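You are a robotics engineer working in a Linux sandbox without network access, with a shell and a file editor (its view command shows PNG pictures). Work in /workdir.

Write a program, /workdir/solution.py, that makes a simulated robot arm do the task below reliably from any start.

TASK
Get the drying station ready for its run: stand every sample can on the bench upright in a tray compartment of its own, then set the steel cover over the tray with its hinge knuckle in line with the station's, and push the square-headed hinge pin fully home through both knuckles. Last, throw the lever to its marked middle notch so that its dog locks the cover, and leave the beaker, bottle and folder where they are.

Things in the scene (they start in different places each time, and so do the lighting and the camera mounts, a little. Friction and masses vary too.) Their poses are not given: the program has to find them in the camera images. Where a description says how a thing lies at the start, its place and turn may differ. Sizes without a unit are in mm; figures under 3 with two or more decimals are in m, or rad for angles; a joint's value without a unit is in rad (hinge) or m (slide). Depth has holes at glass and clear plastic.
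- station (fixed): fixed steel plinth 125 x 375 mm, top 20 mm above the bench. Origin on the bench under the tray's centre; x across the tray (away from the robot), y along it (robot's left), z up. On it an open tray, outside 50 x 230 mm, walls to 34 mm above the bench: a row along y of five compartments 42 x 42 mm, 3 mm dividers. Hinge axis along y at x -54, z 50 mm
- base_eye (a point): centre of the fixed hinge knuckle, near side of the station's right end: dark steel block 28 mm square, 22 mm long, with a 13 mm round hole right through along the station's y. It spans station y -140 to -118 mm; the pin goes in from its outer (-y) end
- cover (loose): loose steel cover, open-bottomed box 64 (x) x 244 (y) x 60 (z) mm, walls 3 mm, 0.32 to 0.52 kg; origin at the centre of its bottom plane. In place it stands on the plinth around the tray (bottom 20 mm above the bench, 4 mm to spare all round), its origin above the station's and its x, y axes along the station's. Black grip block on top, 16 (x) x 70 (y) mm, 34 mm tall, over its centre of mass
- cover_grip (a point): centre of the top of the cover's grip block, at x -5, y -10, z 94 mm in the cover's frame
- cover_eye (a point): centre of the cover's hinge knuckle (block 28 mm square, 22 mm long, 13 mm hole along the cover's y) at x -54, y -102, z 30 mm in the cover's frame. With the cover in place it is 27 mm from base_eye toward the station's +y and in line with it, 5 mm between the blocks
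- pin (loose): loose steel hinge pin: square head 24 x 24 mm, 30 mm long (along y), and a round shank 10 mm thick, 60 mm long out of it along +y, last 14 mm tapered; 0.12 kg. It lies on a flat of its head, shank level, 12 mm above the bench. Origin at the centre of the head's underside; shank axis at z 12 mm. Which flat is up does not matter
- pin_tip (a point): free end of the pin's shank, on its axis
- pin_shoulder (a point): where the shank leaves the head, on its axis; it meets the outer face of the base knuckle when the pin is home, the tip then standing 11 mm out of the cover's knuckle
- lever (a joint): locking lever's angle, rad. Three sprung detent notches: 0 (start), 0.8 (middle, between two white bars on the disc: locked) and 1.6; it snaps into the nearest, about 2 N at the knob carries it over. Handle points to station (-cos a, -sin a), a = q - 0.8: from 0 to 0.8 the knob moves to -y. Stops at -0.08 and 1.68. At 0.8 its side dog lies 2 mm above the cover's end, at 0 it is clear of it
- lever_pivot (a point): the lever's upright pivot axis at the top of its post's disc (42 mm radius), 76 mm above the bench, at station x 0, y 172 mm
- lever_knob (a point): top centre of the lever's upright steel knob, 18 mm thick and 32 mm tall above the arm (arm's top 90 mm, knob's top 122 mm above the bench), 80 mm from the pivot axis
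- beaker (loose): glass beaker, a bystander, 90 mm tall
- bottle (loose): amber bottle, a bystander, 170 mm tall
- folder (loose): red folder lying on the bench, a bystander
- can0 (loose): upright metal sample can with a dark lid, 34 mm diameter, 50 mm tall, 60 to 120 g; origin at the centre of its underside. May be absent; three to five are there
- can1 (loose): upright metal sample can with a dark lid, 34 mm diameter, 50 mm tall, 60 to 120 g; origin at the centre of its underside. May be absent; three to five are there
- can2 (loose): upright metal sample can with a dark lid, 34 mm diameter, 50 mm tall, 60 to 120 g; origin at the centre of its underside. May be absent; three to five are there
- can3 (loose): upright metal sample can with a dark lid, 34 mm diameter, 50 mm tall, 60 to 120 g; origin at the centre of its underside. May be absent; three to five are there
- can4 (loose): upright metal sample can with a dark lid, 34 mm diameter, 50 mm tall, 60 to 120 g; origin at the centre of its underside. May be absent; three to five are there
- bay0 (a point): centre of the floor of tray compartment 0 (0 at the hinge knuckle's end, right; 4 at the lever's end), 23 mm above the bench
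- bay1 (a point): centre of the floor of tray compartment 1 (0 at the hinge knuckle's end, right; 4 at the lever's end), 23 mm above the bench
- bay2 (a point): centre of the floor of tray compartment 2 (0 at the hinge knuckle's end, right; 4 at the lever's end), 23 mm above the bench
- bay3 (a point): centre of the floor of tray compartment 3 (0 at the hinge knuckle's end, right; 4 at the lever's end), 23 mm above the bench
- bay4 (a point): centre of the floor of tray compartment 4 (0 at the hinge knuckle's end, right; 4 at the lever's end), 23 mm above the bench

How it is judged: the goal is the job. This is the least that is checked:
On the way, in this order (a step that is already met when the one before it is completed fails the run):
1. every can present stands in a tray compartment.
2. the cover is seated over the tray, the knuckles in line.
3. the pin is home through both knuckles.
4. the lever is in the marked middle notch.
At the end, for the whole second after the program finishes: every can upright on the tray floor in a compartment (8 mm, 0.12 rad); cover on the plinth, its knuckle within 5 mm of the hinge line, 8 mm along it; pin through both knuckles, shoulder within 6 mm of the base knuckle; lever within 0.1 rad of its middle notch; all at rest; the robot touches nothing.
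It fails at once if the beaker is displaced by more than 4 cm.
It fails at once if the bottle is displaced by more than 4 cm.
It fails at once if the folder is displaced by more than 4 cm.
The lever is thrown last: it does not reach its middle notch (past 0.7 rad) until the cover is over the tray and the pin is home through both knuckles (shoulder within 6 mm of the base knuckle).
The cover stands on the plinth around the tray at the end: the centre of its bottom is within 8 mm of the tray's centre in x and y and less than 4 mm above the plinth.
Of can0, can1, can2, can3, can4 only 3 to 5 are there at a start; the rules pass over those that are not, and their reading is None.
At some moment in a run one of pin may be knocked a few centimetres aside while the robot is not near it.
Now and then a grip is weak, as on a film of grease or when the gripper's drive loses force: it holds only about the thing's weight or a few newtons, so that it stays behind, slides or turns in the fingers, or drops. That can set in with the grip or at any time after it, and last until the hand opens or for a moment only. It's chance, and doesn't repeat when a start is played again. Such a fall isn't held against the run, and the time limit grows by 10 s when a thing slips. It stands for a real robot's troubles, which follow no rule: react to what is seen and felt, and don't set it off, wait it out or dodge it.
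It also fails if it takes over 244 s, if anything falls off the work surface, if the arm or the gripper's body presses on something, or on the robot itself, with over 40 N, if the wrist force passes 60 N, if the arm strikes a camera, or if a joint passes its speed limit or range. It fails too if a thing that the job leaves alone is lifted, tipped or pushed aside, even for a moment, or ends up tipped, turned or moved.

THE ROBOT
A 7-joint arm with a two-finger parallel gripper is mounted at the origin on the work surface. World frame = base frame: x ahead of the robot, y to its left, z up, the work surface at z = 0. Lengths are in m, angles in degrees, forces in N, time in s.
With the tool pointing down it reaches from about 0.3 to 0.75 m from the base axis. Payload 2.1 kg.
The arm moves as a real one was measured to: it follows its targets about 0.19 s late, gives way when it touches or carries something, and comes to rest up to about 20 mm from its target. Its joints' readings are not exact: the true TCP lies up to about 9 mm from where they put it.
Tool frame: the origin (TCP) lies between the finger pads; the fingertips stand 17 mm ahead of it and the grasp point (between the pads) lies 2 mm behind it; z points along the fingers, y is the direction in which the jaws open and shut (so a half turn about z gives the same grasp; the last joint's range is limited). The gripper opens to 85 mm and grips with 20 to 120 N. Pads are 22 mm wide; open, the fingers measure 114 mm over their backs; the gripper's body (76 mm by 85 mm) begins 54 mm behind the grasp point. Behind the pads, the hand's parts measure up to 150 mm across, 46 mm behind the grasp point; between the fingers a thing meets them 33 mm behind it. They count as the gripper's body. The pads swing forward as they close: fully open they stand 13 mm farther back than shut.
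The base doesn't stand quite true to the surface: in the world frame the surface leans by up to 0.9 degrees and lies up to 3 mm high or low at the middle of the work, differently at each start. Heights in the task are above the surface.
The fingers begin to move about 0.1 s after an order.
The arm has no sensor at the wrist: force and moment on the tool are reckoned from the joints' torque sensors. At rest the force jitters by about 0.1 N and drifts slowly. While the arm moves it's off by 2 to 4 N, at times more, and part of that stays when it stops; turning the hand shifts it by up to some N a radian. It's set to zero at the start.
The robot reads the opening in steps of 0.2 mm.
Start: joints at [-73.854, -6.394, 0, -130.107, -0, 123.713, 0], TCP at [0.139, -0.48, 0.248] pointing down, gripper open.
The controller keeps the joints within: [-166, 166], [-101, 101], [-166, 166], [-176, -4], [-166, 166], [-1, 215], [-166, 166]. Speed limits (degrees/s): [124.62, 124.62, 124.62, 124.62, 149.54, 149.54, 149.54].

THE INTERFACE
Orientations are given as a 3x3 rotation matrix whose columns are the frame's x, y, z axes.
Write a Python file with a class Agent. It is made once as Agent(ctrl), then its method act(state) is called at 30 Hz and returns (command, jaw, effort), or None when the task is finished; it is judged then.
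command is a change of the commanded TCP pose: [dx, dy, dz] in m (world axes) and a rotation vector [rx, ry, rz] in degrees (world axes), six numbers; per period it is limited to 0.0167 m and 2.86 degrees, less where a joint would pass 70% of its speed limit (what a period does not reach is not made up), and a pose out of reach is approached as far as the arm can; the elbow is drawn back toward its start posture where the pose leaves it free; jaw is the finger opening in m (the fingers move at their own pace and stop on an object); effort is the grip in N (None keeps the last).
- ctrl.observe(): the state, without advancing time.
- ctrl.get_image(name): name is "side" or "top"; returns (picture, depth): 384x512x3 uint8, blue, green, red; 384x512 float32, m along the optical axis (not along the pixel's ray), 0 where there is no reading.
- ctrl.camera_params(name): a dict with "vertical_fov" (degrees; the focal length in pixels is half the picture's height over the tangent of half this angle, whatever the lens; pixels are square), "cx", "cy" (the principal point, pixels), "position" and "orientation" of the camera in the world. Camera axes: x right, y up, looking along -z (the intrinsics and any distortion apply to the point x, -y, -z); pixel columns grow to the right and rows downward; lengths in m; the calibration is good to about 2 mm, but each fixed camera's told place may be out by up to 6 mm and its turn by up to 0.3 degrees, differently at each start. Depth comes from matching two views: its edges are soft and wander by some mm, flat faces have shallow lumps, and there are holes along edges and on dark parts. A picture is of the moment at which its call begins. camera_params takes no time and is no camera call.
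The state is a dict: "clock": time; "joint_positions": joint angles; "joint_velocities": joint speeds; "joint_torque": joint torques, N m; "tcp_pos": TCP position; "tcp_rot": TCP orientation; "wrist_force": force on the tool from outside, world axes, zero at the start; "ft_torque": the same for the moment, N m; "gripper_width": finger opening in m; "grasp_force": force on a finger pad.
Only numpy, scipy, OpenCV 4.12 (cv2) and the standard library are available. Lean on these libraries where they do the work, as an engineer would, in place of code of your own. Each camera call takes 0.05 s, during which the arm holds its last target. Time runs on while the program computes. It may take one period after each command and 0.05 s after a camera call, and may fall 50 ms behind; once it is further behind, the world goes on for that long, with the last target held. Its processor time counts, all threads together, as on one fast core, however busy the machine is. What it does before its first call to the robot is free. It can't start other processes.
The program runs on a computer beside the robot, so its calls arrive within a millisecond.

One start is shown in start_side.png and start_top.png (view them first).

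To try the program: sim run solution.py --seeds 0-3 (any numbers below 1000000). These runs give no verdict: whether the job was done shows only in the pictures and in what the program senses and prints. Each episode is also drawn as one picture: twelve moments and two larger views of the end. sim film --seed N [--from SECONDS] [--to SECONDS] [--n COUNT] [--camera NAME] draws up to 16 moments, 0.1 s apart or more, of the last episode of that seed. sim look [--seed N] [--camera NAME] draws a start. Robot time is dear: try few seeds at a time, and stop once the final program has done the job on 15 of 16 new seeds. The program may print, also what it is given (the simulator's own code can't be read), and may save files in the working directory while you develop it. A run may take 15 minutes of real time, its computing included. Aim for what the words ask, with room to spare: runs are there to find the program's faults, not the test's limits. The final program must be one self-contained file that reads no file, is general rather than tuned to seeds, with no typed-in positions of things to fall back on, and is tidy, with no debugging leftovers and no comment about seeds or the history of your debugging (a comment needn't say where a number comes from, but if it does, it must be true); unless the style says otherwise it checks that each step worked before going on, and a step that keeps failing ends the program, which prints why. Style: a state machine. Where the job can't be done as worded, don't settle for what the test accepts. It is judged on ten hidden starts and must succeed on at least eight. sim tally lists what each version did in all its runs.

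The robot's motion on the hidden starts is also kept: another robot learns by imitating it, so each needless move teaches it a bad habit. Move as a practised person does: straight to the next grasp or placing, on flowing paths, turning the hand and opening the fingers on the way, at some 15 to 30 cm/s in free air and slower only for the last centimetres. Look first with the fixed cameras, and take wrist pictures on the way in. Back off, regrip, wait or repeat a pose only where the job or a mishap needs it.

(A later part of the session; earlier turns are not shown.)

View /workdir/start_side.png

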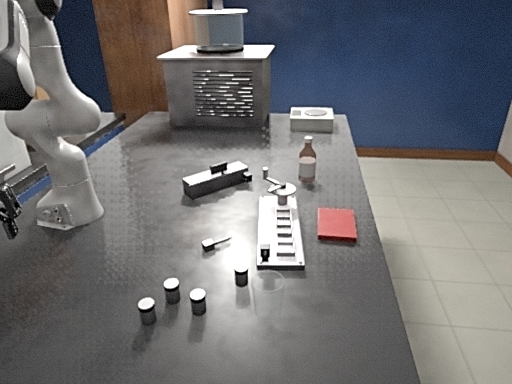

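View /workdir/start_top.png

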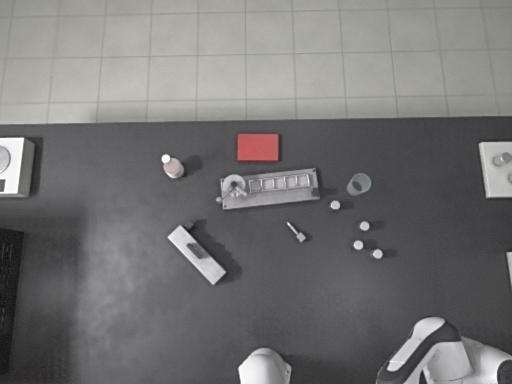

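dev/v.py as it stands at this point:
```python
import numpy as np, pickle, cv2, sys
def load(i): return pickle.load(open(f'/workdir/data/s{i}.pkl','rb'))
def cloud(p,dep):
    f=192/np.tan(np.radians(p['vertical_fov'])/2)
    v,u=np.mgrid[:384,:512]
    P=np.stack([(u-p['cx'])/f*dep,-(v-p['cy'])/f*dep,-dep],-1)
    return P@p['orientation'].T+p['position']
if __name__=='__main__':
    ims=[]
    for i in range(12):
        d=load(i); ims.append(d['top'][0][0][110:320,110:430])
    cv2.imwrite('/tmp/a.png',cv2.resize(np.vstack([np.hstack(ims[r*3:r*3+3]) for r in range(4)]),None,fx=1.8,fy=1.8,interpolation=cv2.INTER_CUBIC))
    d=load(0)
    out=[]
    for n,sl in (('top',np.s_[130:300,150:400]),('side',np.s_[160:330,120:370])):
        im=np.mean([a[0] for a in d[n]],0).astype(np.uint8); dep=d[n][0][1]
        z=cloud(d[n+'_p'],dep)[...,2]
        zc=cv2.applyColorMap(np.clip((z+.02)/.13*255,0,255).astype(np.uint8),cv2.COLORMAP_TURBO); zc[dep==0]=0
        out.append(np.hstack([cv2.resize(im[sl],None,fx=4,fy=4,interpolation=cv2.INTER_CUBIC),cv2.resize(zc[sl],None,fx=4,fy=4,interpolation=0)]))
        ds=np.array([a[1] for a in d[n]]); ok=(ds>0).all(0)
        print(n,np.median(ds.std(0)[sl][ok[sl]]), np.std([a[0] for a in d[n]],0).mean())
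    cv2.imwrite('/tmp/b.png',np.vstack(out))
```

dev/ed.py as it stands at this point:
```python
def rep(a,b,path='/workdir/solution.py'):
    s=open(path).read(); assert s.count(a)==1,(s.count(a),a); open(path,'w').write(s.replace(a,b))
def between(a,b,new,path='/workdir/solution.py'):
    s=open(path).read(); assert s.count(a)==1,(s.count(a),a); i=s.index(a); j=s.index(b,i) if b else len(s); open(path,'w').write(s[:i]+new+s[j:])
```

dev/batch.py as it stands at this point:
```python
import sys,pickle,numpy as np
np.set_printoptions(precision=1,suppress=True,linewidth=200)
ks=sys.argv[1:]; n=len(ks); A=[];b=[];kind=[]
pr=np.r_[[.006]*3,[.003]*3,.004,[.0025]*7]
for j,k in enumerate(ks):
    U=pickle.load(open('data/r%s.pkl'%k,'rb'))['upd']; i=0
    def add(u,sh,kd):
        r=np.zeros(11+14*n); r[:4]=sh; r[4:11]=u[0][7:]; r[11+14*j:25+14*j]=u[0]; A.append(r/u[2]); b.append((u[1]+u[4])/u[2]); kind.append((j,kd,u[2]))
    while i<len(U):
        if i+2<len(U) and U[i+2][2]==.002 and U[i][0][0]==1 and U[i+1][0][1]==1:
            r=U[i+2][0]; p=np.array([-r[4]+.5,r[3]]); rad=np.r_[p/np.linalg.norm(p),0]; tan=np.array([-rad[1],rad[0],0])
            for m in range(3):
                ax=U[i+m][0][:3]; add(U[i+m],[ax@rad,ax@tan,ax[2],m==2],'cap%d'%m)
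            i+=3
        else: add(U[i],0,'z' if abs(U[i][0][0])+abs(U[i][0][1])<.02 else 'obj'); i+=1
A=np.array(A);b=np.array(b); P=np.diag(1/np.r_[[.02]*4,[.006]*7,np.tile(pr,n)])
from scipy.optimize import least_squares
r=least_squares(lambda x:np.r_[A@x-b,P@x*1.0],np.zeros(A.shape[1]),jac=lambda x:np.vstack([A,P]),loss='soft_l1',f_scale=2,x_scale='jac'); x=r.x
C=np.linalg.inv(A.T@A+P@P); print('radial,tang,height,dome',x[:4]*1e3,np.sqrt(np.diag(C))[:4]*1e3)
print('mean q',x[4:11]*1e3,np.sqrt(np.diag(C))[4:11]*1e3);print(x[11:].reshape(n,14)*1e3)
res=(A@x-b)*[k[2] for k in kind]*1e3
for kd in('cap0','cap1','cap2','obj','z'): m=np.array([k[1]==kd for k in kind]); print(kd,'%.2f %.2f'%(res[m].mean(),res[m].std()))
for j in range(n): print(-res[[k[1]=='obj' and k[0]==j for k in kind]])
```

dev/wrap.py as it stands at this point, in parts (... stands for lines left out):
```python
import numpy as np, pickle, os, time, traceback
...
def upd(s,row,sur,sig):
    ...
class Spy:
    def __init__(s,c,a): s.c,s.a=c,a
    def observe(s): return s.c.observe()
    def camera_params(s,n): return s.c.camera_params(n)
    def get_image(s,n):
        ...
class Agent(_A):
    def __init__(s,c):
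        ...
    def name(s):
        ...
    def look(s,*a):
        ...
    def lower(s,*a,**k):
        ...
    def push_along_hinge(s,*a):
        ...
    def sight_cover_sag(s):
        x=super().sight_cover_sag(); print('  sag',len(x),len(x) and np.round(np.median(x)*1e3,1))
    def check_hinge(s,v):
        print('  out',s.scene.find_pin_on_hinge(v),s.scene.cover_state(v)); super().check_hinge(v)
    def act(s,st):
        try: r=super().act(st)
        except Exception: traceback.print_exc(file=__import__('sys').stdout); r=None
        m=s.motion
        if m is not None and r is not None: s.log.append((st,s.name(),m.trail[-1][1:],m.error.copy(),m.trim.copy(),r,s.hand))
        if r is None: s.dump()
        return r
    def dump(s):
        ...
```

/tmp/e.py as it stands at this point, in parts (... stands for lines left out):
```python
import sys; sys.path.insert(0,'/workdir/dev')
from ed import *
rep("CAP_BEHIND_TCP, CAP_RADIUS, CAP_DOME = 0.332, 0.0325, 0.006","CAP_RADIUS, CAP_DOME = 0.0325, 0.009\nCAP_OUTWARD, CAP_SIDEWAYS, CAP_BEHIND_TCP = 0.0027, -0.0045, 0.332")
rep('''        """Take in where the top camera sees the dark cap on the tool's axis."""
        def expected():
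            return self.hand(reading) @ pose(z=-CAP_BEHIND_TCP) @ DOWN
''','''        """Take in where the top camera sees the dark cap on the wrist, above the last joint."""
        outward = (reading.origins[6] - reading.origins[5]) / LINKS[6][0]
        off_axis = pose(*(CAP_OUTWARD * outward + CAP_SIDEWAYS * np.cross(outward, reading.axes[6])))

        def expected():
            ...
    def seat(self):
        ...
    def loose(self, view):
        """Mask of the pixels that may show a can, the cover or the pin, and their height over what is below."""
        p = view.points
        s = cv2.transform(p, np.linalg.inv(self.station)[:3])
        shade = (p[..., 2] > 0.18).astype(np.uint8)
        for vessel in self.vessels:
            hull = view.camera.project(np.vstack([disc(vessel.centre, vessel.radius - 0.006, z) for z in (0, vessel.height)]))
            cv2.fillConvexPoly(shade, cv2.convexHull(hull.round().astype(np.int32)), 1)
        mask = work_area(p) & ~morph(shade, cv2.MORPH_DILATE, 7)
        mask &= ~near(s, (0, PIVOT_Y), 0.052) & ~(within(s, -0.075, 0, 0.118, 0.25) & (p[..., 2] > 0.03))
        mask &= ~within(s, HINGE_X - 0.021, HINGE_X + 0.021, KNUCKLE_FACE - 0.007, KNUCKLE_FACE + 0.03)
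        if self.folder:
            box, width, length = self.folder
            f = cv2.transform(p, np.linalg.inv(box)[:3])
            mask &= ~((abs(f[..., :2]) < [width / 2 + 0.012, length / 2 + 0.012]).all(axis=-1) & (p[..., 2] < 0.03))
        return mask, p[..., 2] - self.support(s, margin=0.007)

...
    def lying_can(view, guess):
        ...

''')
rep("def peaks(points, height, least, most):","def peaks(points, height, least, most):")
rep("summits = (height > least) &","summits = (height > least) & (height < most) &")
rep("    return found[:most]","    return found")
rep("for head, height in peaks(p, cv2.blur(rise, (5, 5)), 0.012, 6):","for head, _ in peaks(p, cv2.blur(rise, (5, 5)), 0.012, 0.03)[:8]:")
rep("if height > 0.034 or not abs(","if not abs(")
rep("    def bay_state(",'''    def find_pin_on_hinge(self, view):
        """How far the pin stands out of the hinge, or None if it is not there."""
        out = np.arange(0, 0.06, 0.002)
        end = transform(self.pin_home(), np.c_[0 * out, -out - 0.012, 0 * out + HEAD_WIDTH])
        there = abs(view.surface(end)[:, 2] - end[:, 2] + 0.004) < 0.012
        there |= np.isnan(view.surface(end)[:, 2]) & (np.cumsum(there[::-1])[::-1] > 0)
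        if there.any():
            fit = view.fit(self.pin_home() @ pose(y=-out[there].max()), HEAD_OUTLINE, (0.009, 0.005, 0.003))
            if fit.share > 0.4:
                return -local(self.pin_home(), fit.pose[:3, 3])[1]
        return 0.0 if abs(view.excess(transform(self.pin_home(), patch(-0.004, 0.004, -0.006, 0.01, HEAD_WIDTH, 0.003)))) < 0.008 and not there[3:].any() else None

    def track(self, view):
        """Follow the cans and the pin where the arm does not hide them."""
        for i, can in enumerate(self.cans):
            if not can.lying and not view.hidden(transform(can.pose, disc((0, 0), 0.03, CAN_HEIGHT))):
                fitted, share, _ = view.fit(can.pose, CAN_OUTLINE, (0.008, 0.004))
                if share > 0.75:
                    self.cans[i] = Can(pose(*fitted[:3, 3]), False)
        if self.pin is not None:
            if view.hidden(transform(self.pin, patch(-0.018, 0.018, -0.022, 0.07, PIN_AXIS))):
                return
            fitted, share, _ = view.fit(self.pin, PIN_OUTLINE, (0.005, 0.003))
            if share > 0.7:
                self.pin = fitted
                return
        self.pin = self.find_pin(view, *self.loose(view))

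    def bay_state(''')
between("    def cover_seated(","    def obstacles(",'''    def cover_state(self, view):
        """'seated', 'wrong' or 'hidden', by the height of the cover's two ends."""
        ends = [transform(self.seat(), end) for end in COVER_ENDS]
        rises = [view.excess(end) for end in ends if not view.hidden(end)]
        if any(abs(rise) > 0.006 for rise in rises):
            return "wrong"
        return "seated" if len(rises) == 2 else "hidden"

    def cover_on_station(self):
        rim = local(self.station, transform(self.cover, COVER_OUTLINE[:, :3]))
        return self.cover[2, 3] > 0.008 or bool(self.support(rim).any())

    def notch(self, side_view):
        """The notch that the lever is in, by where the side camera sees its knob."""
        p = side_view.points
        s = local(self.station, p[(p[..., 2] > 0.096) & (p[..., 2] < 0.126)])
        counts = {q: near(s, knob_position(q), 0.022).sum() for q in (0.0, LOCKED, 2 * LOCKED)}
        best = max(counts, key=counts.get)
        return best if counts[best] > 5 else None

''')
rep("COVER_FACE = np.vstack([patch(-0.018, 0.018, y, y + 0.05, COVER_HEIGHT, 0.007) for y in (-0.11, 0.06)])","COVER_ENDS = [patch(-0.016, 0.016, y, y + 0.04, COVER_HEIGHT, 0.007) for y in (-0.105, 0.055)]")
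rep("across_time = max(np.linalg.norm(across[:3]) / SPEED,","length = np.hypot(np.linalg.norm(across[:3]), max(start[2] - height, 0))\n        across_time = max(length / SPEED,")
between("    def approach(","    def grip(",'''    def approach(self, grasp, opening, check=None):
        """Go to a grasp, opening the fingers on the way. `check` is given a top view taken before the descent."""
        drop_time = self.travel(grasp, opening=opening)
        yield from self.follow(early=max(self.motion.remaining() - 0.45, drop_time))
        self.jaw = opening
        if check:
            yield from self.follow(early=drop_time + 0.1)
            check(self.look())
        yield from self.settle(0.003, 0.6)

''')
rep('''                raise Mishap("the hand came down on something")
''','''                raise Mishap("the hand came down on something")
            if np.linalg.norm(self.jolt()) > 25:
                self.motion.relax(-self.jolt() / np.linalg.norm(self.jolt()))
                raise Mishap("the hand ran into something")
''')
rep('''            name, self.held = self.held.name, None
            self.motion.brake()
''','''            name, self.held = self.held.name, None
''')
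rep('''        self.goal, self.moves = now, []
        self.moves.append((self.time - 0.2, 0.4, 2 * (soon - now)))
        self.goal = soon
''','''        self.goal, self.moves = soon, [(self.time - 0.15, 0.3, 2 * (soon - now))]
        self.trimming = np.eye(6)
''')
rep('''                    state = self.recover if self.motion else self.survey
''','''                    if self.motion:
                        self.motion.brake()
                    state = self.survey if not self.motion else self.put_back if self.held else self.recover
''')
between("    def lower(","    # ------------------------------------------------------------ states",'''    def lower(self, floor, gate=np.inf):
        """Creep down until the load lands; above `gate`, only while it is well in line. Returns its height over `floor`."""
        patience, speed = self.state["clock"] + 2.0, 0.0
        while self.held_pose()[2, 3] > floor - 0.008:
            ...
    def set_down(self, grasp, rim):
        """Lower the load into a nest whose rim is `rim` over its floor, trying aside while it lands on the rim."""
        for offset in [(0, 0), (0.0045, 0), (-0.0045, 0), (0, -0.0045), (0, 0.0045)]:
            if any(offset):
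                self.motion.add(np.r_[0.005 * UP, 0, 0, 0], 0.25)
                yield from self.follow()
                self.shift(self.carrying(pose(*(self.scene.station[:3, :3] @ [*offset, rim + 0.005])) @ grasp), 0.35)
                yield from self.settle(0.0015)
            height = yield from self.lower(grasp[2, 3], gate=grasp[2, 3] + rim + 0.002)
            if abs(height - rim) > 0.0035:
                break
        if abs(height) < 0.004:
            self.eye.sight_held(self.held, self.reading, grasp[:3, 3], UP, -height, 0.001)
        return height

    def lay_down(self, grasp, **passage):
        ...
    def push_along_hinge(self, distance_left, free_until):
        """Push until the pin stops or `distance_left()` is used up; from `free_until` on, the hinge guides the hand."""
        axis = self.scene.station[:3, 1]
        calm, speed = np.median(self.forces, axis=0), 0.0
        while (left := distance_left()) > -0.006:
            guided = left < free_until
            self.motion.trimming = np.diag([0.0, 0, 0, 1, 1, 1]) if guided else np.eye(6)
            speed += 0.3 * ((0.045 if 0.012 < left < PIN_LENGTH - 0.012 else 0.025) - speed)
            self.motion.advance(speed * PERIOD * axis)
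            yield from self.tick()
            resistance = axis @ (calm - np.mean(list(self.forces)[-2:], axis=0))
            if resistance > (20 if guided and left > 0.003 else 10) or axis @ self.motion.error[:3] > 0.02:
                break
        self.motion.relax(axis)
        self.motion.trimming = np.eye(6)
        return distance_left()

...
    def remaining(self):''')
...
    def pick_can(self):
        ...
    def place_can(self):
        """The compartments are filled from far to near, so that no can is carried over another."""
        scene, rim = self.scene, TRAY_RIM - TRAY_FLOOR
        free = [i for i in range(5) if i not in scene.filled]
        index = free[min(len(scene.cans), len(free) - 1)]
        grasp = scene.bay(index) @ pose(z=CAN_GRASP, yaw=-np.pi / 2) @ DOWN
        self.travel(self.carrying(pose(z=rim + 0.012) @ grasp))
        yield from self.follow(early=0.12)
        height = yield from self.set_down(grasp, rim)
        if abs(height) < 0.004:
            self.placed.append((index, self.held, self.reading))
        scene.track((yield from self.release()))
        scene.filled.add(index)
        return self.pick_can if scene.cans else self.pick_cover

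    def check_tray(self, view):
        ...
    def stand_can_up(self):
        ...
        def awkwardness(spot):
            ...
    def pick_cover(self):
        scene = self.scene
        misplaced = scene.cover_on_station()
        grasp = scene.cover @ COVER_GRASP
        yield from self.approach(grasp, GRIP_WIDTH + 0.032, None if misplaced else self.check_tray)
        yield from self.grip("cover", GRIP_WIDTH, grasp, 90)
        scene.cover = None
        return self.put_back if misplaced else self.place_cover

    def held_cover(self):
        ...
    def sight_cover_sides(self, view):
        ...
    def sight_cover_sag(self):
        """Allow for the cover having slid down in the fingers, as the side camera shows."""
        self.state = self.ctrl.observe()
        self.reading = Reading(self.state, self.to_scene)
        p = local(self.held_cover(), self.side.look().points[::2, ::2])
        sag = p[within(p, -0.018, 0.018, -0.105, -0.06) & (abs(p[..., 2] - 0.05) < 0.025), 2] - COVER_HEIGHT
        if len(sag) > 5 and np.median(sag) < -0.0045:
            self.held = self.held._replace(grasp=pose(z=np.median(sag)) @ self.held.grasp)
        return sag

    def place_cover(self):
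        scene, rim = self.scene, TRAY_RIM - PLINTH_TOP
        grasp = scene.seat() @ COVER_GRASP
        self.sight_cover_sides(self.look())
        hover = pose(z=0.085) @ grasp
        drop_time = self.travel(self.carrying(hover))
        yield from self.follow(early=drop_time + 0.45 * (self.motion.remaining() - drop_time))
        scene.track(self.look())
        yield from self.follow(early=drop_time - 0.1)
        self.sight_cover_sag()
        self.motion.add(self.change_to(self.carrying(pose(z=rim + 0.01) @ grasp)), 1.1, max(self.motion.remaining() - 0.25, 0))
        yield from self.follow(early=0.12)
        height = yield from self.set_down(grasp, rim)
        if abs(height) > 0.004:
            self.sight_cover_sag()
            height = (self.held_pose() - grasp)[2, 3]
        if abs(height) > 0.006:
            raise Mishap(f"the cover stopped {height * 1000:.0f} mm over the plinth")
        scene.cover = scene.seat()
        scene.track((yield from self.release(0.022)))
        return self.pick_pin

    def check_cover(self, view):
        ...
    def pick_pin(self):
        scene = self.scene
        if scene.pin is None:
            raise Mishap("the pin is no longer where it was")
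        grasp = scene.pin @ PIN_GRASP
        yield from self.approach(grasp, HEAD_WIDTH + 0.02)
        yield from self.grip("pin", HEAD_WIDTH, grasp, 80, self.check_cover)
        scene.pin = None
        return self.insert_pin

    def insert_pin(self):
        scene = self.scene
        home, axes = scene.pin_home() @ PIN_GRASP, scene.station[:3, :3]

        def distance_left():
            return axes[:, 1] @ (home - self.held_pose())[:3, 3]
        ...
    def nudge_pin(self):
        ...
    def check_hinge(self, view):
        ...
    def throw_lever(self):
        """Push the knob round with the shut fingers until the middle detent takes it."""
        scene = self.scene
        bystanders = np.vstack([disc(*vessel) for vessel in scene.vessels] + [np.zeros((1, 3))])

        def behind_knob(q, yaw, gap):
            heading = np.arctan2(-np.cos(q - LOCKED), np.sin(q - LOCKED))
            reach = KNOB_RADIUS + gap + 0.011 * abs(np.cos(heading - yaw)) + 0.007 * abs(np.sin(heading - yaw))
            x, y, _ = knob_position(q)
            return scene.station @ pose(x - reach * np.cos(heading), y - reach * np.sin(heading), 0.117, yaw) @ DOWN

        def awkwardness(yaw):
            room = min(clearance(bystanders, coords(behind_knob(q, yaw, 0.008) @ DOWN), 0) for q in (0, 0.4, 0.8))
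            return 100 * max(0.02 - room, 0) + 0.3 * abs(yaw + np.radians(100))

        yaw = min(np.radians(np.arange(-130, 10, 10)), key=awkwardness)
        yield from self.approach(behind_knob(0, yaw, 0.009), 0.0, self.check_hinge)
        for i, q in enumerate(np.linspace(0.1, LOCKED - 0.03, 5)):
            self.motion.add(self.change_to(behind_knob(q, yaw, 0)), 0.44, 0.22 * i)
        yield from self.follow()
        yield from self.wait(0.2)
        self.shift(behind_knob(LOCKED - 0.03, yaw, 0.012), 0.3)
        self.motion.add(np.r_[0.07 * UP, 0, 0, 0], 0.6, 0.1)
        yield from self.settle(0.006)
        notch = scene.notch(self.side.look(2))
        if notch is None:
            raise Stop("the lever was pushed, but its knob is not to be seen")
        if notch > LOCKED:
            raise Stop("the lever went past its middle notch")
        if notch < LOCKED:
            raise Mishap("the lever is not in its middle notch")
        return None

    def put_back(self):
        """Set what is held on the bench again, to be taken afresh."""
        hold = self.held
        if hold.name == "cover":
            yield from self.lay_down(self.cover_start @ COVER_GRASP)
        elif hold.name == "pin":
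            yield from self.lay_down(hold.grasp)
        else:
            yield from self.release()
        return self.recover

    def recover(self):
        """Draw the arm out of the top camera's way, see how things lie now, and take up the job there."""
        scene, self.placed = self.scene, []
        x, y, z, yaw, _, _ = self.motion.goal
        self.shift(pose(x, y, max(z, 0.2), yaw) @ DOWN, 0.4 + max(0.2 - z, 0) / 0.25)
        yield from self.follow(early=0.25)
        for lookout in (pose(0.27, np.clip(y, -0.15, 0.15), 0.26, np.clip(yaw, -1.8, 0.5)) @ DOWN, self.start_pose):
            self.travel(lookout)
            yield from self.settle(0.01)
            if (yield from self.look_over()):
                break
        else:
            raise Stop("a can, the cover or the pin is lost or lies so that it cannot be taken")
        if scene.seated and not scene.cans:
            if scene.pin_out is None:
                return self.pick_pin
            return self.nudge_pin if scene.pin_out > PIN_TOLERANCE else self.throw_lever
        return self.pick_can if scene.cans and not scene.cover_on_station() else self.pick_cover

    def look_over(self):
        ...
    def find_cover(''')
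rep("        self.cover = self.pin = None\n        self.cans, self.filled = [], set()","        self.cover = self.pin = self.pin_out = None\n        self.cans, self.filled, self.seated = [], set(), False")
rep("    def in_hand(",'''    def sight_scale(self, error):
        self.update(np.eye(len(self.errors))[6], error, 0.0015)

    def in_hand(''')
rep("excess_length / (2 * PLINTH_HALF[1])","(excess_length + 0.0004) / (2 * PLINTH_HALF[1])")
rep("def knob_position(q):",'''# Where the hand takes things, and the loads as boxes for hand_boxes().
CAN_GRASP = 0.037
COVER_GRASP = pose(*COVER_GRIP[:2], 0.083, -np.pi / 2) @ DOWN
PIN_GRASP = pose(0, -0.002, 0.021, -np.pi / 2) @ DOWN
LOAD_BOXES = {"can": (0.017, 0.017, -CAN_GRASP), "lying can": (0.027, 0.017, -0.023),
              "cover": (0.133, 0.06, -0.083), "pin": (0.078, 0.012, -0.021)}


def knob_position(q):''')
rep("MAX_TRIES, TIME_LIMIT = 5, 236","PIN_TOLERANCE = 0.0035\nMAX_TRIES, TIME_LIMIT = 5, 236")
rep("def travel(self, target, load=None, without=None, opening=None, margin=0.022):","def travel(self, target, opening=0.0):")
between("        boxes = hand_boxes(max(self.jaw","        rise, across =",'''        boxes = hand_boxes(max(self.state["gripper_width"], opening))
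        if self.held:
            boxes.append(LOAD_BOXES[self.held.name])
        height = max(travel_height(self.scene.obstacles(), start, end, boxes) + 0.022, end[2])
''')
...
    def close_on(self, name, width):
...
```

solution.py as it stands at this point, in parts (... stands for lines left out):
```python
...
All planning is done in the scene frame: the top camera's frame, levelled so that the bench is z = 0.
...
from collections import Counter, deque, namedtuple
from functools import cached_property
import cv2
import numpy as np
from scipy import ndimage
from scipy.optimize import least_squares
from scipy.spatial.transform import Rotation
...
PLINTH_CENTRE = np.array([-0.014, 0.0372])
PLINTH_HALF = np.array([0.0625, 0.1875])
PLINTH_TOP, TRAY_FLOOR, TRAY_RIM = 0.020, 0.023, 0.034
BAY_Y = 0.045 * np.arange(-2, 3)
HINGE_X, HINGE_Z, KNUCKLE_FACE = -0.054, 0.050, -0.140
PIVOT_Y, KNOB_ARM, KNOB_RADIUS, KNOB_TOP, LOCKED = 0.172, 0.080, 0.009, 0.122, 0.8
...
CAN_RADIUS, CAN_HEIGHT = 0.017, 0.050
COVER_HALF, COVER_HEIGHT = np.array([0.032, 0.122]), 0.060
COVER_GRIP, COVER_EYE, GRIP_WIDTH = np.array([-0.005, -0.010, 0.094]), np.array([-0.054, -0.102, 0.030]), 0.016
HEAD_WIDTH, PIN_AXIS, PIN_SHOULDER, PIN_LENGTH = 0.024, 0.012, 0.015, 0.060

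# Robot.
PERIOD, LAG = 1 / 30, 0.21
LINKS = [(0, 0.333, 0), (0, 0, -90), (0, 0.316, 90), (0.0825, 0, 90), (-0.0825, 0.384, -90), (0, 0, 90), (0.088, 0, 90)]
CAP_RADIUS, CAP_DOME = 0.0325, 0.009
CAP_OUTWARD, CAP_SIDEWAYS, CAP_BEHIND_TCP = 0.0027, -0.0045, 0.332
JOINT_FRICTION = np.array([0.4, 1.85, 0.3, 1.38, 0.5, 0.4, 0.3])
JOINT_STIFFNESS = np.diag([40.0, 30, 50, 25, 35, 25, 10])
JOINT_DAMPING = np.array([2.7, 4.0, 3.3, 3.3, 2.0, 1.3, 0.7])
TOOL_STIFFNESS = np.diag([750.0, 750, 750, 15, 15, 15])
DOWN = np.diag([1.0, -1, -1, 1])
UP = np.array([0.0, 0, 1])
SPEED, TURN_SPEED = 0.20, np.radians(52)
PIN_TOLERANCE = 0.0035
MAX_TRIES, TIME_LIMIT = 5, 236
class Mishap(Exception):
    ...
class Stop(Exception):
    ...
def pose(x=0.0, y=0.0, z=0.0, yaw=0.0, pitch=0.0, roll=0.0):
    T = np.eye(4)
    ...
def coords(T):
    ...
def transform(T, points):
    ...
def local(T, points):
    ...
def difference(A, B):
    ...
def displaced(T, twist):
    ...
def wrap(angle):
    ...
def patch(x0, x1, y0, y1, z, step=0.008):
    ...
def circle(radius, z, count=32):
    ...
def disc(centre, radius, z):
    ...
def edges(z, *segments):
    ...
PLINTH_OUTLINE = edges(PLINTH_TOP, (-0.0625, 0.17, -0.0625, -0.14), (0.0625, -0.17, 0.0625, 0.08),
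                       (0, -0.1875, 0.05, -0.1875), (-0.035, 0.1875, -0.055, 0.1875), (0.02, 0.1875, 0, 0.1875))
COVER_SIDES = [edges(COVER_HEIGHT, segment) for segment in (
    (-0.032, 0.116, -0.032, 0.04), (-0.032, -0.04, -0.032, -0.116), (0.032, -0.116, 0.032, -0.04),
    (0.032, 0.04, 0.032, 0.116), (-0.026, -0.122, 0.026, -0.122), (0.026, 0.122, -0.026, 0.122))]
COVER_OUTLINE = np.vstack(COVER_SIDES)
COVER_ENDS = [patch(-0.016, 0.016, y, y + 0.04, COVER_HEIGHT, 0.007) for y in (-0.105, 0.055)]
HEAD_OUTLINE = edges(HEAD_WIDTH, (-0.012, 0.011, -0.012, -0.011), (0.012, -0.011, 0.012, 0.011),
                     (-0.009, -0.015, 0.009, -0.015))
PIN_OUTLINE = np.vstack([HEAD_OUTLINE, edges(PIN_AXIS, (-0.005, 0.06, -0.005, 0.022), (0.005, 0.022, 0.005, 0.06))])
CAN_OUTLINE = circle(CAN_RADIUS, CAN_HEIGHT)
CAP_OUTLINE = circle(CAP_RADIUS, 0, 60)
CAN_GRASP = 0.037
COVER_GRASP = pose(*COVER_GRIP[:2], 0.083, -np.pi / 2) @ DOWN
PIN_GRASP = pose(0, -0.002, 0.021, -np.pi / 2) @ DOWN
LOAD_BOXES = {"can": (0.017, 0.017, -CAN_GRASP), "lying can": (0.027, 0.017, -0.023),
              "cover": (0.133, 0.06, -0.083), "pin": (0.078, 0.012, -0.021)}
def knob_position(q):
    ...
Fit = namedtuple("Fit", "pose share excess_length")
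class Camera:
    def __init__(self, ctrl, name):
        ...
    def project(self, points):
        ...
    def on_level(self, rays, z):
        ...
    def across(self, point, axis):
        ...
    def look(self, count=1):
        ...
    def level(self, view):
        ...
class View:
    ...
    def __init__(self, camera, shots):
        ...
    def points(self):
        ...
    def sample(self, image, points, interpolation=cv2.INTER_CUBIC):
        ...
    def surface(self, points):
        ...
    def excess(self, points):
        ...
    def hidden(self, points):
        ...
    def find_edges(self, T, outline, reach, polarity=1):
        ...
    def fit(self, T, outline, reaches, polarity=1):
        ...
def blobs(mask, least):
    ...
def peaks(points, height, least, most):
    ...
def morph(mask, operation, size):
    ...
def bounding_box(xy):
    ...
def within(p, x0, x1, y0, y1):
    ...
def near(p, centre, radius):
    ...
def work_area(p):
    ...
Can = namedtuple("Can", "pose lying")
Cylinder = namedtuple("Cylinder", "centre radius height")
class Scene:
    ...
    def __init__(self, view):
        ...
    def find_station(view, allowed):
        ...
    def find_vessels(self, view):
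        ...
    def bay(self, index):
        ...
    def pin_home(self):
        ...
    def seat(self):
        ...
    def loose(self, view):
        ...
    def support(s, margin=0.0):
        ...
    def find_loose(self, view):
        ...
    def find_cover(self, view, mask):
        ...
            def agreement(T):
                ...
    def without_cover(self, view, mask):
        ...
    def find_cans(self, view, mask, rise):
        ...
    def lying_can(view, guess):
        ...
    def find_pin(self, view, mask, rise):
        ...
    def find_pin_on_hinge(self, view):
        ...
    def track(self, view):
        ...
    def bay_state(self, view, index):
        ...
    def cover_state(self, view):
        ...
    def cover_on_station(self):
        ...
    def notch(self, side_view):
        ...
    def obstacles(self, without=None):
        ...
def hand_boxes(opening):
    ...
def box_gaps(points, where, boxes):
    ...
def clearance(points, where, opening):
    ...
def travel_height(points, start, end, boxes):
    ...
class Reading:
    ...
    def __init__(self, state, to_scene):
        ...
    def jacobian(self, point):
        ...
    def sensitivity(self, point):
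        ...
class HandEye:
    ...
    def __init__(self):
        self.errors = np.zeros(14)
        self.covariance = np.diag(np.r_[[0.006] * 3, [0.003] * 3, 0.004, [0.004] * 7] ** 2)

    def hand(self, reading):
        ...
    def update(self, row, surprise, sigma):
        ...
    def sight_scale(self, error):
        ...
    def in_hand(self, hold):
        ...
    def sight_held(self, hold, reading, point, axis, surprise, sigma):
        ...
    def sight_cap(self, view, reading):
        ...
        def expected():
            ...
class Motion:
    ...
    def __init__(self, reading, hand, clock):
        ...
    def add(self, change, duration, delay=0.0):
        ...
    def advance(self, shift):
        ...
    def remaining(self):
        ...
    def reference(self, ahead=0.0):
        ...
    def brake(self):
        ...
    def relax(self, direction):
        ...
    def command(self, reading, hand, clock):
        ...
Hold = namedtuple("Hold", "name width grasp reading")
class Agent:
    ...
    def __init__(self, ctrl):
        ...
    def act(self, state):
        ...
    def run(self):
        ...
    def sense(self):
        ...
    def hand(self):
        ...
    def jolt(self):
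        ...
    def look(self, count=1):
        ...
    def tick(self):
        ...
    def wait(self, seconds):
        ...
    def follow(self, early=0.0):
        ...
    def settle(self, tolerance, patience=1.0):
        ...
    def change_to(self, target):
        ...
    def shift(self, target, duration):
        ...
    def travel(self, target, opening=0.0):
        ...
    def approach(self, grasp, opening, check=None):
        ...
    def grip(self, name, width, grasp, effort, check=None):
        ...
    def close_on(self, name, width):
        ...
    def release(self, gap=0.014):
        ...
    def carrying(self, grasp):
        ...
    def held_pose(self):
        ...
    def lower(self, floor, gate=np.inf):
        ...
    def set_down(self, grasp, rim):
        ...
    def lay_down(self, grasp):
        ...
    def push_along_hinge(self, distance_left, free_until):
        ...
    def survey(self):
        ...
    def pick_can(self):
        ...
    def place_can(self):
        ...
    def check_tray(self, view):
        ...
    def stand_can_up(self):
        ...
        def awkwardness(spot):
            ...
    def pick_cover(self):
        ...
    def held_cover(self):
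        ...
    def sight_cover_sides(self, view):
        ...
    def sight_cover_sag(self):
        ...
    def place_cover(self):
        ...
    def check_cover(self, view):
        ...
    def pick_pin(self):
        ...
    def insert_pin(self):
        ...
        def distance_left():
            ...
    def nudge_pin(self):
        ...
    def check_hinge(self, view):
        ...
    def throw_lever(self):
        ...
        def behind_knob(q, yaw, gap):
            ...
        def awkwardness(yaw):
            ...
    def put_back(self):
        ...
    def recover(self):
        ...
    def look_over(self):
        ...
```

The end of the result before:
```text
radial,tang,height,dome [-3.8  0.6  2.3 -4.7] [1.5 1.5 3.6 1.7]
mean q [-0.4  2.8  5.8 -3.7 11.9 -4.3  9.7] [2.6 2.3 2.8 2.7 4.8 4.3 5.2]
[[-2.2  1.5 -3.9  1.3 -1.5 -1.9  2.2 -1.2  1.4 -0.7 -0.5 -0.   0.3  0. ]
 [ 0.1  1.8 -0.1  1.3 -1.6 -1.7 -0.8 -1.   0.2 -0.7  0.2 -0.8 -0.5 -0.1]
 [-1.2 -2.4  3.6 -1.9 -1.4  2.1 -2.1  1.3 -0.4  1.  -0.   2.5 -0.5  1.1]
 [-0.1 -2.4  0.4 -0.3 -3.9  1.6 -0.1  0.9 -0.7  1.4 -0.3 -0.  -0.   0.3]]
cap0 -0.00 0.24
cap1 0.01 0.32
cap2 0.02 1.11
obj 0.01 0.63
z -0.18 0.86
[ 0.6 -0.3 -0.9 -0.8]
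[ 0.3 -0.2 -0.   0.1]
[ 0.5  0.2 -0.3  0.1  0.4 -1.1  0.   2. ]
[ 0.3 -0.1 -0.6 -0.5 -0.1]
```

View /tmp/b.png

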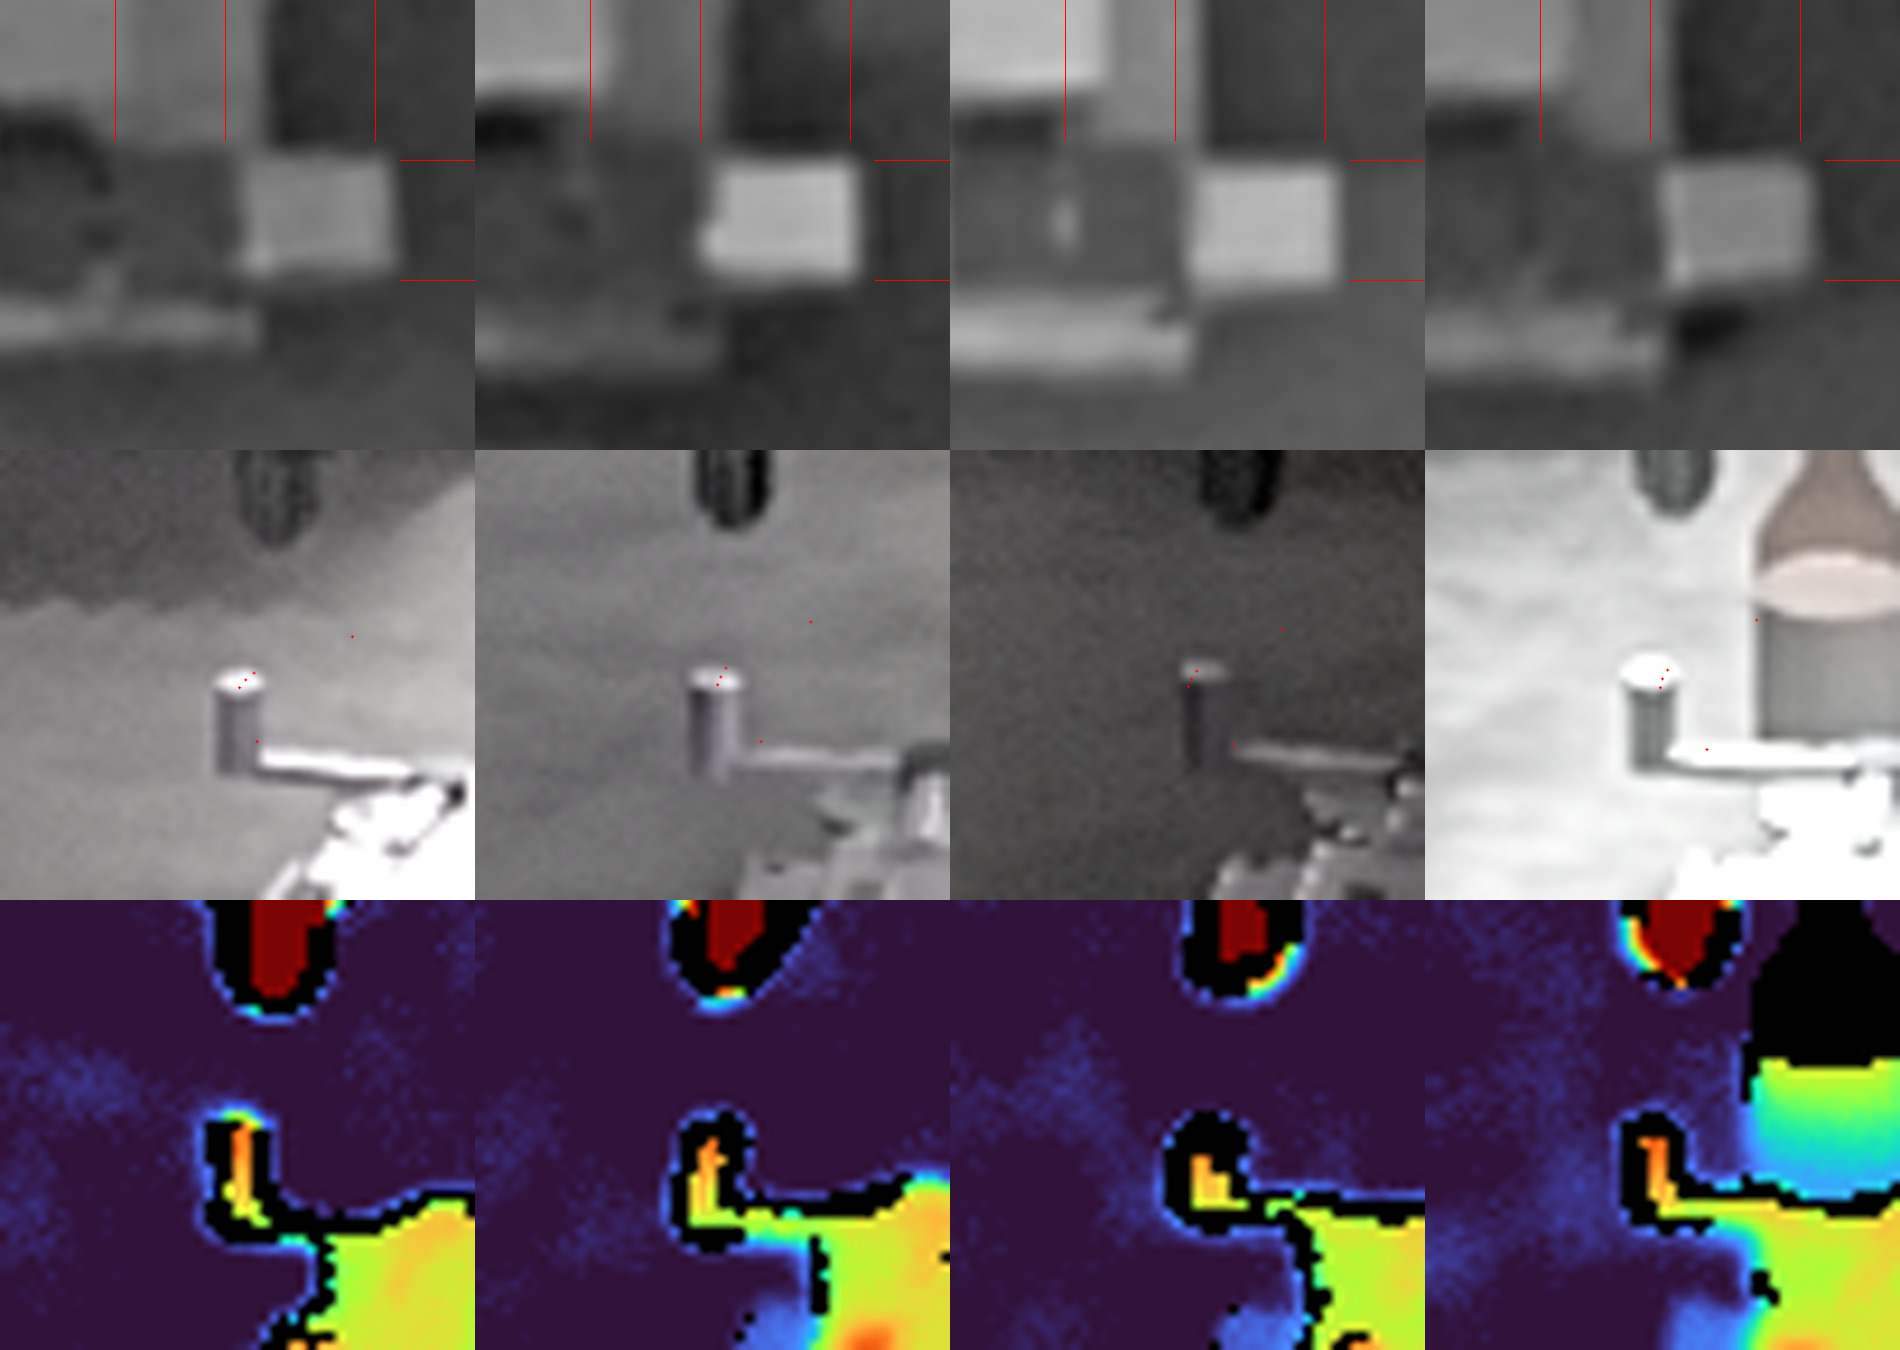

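```bash
cd /workdir; cat > dev/geo.py <<'E'
import sys; sys.path.insert(0,'/workdir')
from solution import *
from v import load
np.set_printoptions(precision=1,suppress=True,linewidth=200)
class C:
    def __init__(s,d): s.d=d;s.k=0
    def camera_params(s,n): return s.d[n+'_p']
    def get_image(s,n): s.k+=1; return s.d[n][s.k%6]
R=[]
for i in range(12):
    cam=Camera(C(load(i)),'top'); v=cam.look(6); cam.level(v); S=Scene(v).station; r=[]
    o=circle(.042,.076,72); o=o[o[:,3]>-.3]
    for T,ol,pol in((S@pose(0,.172),o,1),(S@pose(*knob_position(0)[:2]),circle(.009,.122),1),(S@pose(0,.172),circle(.013,.092)[np.r_[0:11,22:32]],-1)):
        f=v.fit(T,ol,(.006,.004,.003),pol); r+=list(local(T,f.pose[:3,3])[:2]*1e3)
    for e in(edges(.064,(-.04,-.136,-.04,-.122)),edges(.064,(-.062,-.14,-.046,-.14))):
        of,seen=v.find_edges(S,e,.005,-1); r.append(np.median(of)*1e3)
    R.append(r); print(np.array(r))
print('disc, knob, hub, knuckle far edge(+x), outer(-y)',np.median(R,0))
E
python3 dev/geo.py
```

```text
[-0.7  0.2 -1.3 -0.6  0.5 -0.5 -0.2 -1.6]
[ 0.7  1.8  1.5  1.8 -0.8  0.8 -1.8 -0.4]
[-0.4 -0.8 -0.2 -0.6  2.6 -1.3 -0.2 -3.2]
[-1.4  0.4  0.8 -0.3 -0.6 -1.8  0.2 -3.2]
[-0.9  0.2 -1.6  0.1 -0.2 -0.7 -0.2  0.4]
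[-0.8  0.6  1.   1.3 -1.8 -1.3  0.4 -0.8]
[ 0.6  0.3 -1.3 -0.5  0.7 -0.7  0.8 -2. ]
[-0.4 -0.5  0.6  0.9  0.2 -1.1  0.2 -2.8]
[ 1.6  0.4 -1.   0.8  1.  -1.   0.  -5.2]
[-0.   1.7 -0.2  0.4  0.3 -0.1  1.  -0.4]
[-0.5  0.4 -0.2 -1.1  0.9 -1.6  0.6 -5.2]
[-1.   2.   0.4 -0.2 -0.  -1.4 -0.2 -2.4]
disc, knob, hub, knuckle far edge(+x), outer(-y) [-0.5  0.4 -0.2 -0.   0.3 -1.   0.1 -2.2]
```

```bash
cd /workdir; python3 - <<'E'
s=open('dev/batch.py').read()
s=s.replace("[.02]*4,[.006]*7","[.02]*4,[.006,.006,.006,.006,.002,.002,.004]")
s=s.replace("U=pickle.load(open('data/r%s.pkl'%k,'rb'))['upd']; i=0","D=pickle.load(open('data/r%s.pkl'%k,'rb')); U=D['upd']; i=0; cap=np.array(D.get('cap',[.0027,-.0045,0,.009]))")
s=s.replace("b.append((u[1]+u[4])/u[2])","b.append((u[1]+u[4]+r[:4]@cap)/u[2])")
open('dev/batch.py','w').write(s)
s=open('dev/wrap.py').read()
s=s.replace("dict(log=","dict(cap=[CAP_OUTWARD,CAP_SIDEWAYS,CAP_BEHIND_TCP-.332,CAP_DOME],log=").replace("SIDE=True","SIDE=False")
s=s.replace("        m=s.motion\n","""        m=s.motion
        if r is not None: r=s.inject(st,r)
        if s.held and st['grasp_force']<.5*s.effort and s.held is not getattr(s,'wk',None): s.wk=s.held; print('  t%.1f weak grip on'%st['clock'],s.held.name,round(st['grasp_force'],1))
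""").replace("    def dump(","    def inject(s,st,r): return r\n    def dump(")
s=s.replace("    def check_hinge(","""    def look_over(s):
        ok=yield from super().look_over(); sc=s.scene; f=lambda T: None if T is None else np.round(coords(T)*[1e3,1e3,1e3,57.3,57.3,57.3]).astype(int).tolist()
        print('  t%.1f look'%s.state['clock'],ok,'cover',f(sc.cover),'pin',f(sc.pin),sc.pin_out,sc.filled,[(f(c.pose),c.lying) for c in sc.cans]); return ok
    def check_hinge(""")
open('dev/wrap.py','w').write(s)
E
python3 dev/batch.py 358252 355578 396746 332686
```

```text
radial,tang,height,dome [ 0.2 -6.9  1.3  5.5] [1.  0.9 3.5 1.5]
mean q [-0.6  2.4  9.6 -5.5  1.6 -0.6  5.2] [2.6 2.3 2.5 2.1 1.9 1.9 3.7]
[[-2.4  1.5 -4.   1.2 -1.7 -1.9  2.2 -1.2  1.4 -0.6 -0.5  0.2  0.5  0.1]
 [-0.1  1.8 -0.   1.  -1.9 -1.7 -0.8 -1.   0.3 -0.7  0.1 -0.8 -0.5 -0.1]
 [-1.5 -2.3  3.4 -2.  -1.4  2.1 -2.   1.3 -0.5  1.1 -0.   3.2 -0.6  1.3]
 [-0.4 -2.4  0.4 -0.6 -3.9  1.6 -0.   0.8 -0.7  1.5 -0.4  0.3 -0.3  0.4]]
cap0 -0.01 0.25
cap1 0.01 0.37
cap2 0.02 1.14
obj 0.00 0.66
z -0.21 0.91
[ 0.8 -0.3 -0.9 -0.7]
[ 0.4 -0.1 -0.2  0.1]
[ 0.6  0.3 -0.3  0.   0.3 -0.9 -0.1  2.1]
[ 0.4 -0.2 -0.6 -0.5 -0. ]
```

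```bash
cd /workdir; cat > /tmp/e.py <<'E'
import sys; sys.path.insert(0,'/workdir/dev')
from ed import *
rep("0.0325, 0.009\n","0.0325, 0.0058\n"); rep("0.0027, -0.0045, 0.332","0.0006, -0.0067, 0.333")
rep("JOINT_FRICTION =","USUAL_JOINT_OFFSETS = np.array([0, 0.0024, 0.008, -0.005, 0.0016, -0.0006, 0.004])\nJOINT_FRICTION =")
rep("self.errors = np.zeros(14)","self.errors = np.r_[np.zeros(7), USUAL_JOINT_OFFSETS]")
rep("[0.004] * 7]","[0.003] * 7]")
rep("CAN_GRASP = 0.037","CAN_GRASP = 0.038")
rep("> floor - 0.008:","> floor - 0.004:")
rep("        if abs(height) < 0.004:\n            self.eye","        if abs(height) < 0.003:\n            self.eye")
rep("        if abs(height) < 0.004:\n            self.placed","        if abs(height) < 0.003:\n            self.placed")
rep("        if abs(height) > 0.004:\n            self.sight_cover_sag()","        if height > 0.004:\n            self.sight_cover_sag()")
rep("        if abs(height) > 0.006:","        if height > 0.006:")
rep("distance_left()) > -0.006:","distance_left()) > -0.003:")
rep("""            if resistance > (20 if guided and left > 0.003 else 10) or axis @ self.motion.error[:3] > 0.02:
""","""            may_bind = guided and left > 0.005
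            if resistance > (20 if may_bind else 10) or axis @ self.motion.error[:3] > (0.03 if may_bind else 0.01):
""")
between("    def notch(","    def obstacles(",'''    def notch(self, view):
        """The notch in which the lever's knob is seen, or None."""
        p = view.points
        s = local(self.station, p[(p[..., 2] > 0.087) & (p[..., 2] < 0.13)])
        counts = {q: near(s, knob_position(q), 0.028).sum() for q in (0.0, LOCKED, 2 * LOCKED)}
        best = max(counts, key=counts.get)
        return best if counts[best] > 5 else None

''')
rep("within(s, -0.075, 0, 0.118, 0.25)","within(s, -0.1, 0, 0.118, 0.25)")
between("        notch = scene.notch(self.side","    def put_back",'''        if scene.notch(self.side.look(2)) != LOCKED:
            raise Mishap("the lever is not seen in its middle notch")
        return None

''')
rep("""            return self.nudge_pin if scene.pin_out > PIN_TOLERANCE else self.throw_lever
""","""            if scene.pin_out > PIN_TOLERANCE:
                return self.nudge_pin
            notch = scene.notch(self.top.look(2))
            if notch is None or notch > LOCKED:
                raise Stop("the lever is in neither its first nor its middle notch")
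            return None if notch == LOCKED else self.throw_lever
""")
between("    def find_pin_on_hinge(","    def track(",'''    def find_pin_on_hinge(self, view):
        """How far the pin stands out of the hinge, or None if it is not there."""
        home, top = self.pin_home(), patch(-0.004, 0.004, -0.008, 0.008, HEAD_WIDTH, 0.003)
        fits = []
        for out in np.arange(0.002, 0.05, 0.006):
            if abs(view.excess(transform(home @ pose(y=-out), top)) + 0.004) < 0.011:
                fits.append(view.fit(home @ pose(y=-out), HEAD_OUTLINE, (0.006, 0.004, 0.003)))
        ends = [(fit.share, -local(home, fit.pose[:3, 3])[1]) for fit in fits if fit.share > 0.5]
        return max(ends)[1] - HEAD_SAG if ends else None

''')
rep("PIN_TOLERANCE = 0.0035","HEAD_SAG = 0.0015  # the heavy head tips in the holes' play, so its top stands out this much more than its shoulder\nPIN_TOLERANCE = 0.0035")
rep("        return sag\n","")
E
python3 /tmp/e.py; python3 - <<'E'
s=open('/workdir/dev/wrap.py').read()
s=s.replace("x=super().sight_cover_sag(); print('  sag',len(x),len(x) and np.round(np.median(x)*1e3,1))","h=s.held; super().sight_cover_sag()\n        if h is not s.held: print('  sag',(s.held.grasp-h.grasp)[2,3])")
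open('/workdir/dev/wrap.py','w').write(s)
E
cat > dev/inj.py <<'E'
exec(open('/workdir/dev/wrap.py').read())
_W=Agent
PLAN=eval(open('/workdir/dev/plan.txt').read())
class Agent(_W):
    def inject(s,st,r):
        key='%06d'%int(s.cp['top']['position'][0]*1e6)
        if not hasattr(s,'plan'): s.plan=list(PLAN.get(key,PLAN.get('*',[]))); s.cur=None; s.until=0
        n=s.name().split('/')[0]
        if n!=s.cur: s.cur=n; s.t0=st['clock']
        if s.plan and s.plan[0][0]==n and st['clock']-s.t0>s.plan[0][1] and s.held:
            print('  t%.1f INJECT'%st['clock'],s.plan.pop(0)); s.until=st['clock']+.3; s.w=st['gripper_width']+.008
        return (r[0],s.w,r[2]) if st['clock']<s.until else r
E
cat > dev/plan.txt <<'E'
{'358252':[('place_can',.9),('place_cover',1.6),('insert_pin',1.0)],
 '355578':[('place_can',1.5),('place_cover',3.6),('insert_pin',4.4)],
 '396746':[('place_can',2.4),('place_cover',2.8),('insert_pin',1.6)],
 '332686':[('place_can',.5),('place_can',1.3),('place_cover',.3)]}
E
time sim run dev/inj.py --seeds 4-7
```

```text
seed 4: ran (77.58 s, 0.06 s of it while the program computed)
  peaks (forces smoothed over 0.04 s; joint_speed as a share of its limit): {'wrist_N': 10.76, 'joint_speed': 0.5}
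  printed:
      t4.8 INJECT ('place_can', 0.9)
      t4.9 weak grip on can 0.0
    5.3 s, place_can: the can slipped out of the fingers
      t8.4 look True cover [401, 438, 2, 158, 3, 0] pin [401, 154, 0, 4, 0, 0] None set() [([410, -277, 0, 0, 0, 0], False), ([471, -254, 0, 0, 0, 0], False), ([595, -159, 0, -78, 0, 0], True)]
      t14.5 land -0.6 lat [-1.1 -0.1]
      t20.2 land -0.7 lat [-0.8 -0.2]
      t24.4 land -1.6 lat [ 0.8 -0.9]
      t31.1 land 6.9 lat [ 2.6 -0.4]
      t36.7 land -0.1 lat [-1.   0.1]
      t42.9 INJECT ('place_cover', 1.6)
      t43.0 weak grip on cover 0.0
    43.5 s, place_cover: the cover slipped out of the fingers
      t45.0 look True cover [450, 320, 0, 102, 0, 0] pin [399, 154, 0, 1, 0, 0] None {0, 1, 2} []
      t52.2 land -0.3 lat [-0.2 -0.1]
      t55.8 INJECT ('insert_pin', 1.0)
      t55.9 weak grip on pin 0.0
    56.3 s, insert_pin: the pin slipped out of the fingers
      t58.1 look True cover [532, 39, 20, -8, 0, 0] pin [350, -66, 0, -158, 0, 0] None {0, 1, 2} []
      t70.7 left -3.6 lead [0.6 0.1 0.4]
      out 0.0016326578979625334 seated
    Done at 76.1 s.
    log 358252
seed 5: ran (10.5 s)
  peaks (forces smoothed over 0.04 s; joint_speed as a share of its limit): {'wrist_N': 3.81, 'joint_speed': 0.44}
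  printed:
      t4.2 INJECT ('place_can', 1.5)
      t4.3 weak grip on can 0.0
    4.7 s, place_can: the can slipped out of the fingers
      t7.1 look False cover [372, 425, 0, 130, 0, 0] pin [440, 78, 0, 12, 0, 0] None set() [([458, -393, 0, 0, 0, 0], False), ([497, -158, 0, 0, 0, 0], False), ([370, -282, 0, 0, 0, 0], False), ([456, -261, 0, 0, 0, 0], False)]
      t9.2 look False cover [372, 425, 0, 130, 0, 0] pin [440, 78, 0, 12, 0, 0] None set() [([497, -158, 0, 0, 0, 0], False), ([457, -393, 0, 0, 0, 0], False), ([370, -282, 0, 0, 0, 0], False), ([456, -262, -6, 0, 0, 0], False)]
    Stopped: a can, the cover or the pin is lost or lies so that it cannot be taken.
    log 355578
seed 6: ran (44.32 s)
  peaks (forces smoothed over 0.04 s; joint_speed as a share of its limit): {'wrist_N': 9.12, 'joint_speed': 0.52}
  printed:
      t5.4 INJECT ('place_can', 2.4)
      t5.5 weak grip on can 0.0
      t5.9 land 22.2 lat [-1.5  2.5]
      t12.4 land -0.3 lat [-0.3  0.4]
      t16.0 weak grip on can 24.6
      t18.7 land -4.2 lat [-0.5  0. ]
      t25.7 land -0.1 lat [-1.2  0. ]
      t30.4 land -1.0 lat [-0.6  0.1]
      t37.6 INJECT ('place_cover', 2.8)
      t37.7 weak grip on cover 0.0
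    38.1 s, place_cover: the cover slipped out of the fingers
      t40.5 look False cover None pin [498, 58, 0, -61, 0, 0] None {0, 1, 2, 3, 4} []
      t43.0 look False cover None pin [499, 58, 0, -60, 0, 0] None {0, 1, 2, 3, 4} []
    Stopped: a can, the cover or the pin is lost or lies so that it cannot be taken.
    log 396746
seed 7: ran (17.97 s)
  peaks (forces smoothed over 0.04 s; joint_speed as a share of its limit): {'wrist_N': 5.68, 'joint_speed': 0.55}
  printed:
      t3.3 INJECT ('place_can', 0.5)
      t3.4 weak grip on can 0.0
    3.8 s, place_can: the can slipped out of the fingers
      t6.3 look True cover [456, 341, 0, 157, 0, 0] pin [492, -135, 0, -39, 0, 0] None set() [([456, -231, 0, 0, 0, 0], False), ([454, -488, 0, 0, 0, 0], False), ([535, -438, 0, 0, 0, 0], False), ([406, -338, 0, -90, 0, 0], True)]
      t9.8 INJECT ('place_can', 1.3)
      t9.9 weak grip on can 0.0
    10.3 s, place_can: the can slipped out of the fingers
      t13.7 look False cover [456, 341, 0, 156, 0, 0] pin [440, -117, 0, -6, 0, 0] None set() [([454, -488, 0, 0, 0, 0], False), ([535, -438, 0, 0, 0, 0], False), ([407, -338, 0, -90, 0, 0], True)]
      t16.7 look False cover [456, 341, 0, 156, 0, 0] pin [440, -117, 0, -6, 0, 0] None set() [([454, -488, 0, 0, 0, 0], False), ([535, -438, 0, 0, 0, 0], False), ([406, -337, 0, -89, 0, 0], True)]
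    Stopped: a can, the cover or the pin is lost or lies so that it cannot be taken.
    log 332686
seed 4 drawn, picture: /workdir/pics/film_34_4.png
seed 5 drawn, picture: /workdir/pics/film_34_5.png
seed 6 drawn, picture: /workdir/pics/film_34_6.png
seed 7 drawn, picture: /workdir/pics/film_34_7.png
4 run

real	3m45.925s
user	0m0.066s
sys	0m0.022s
```

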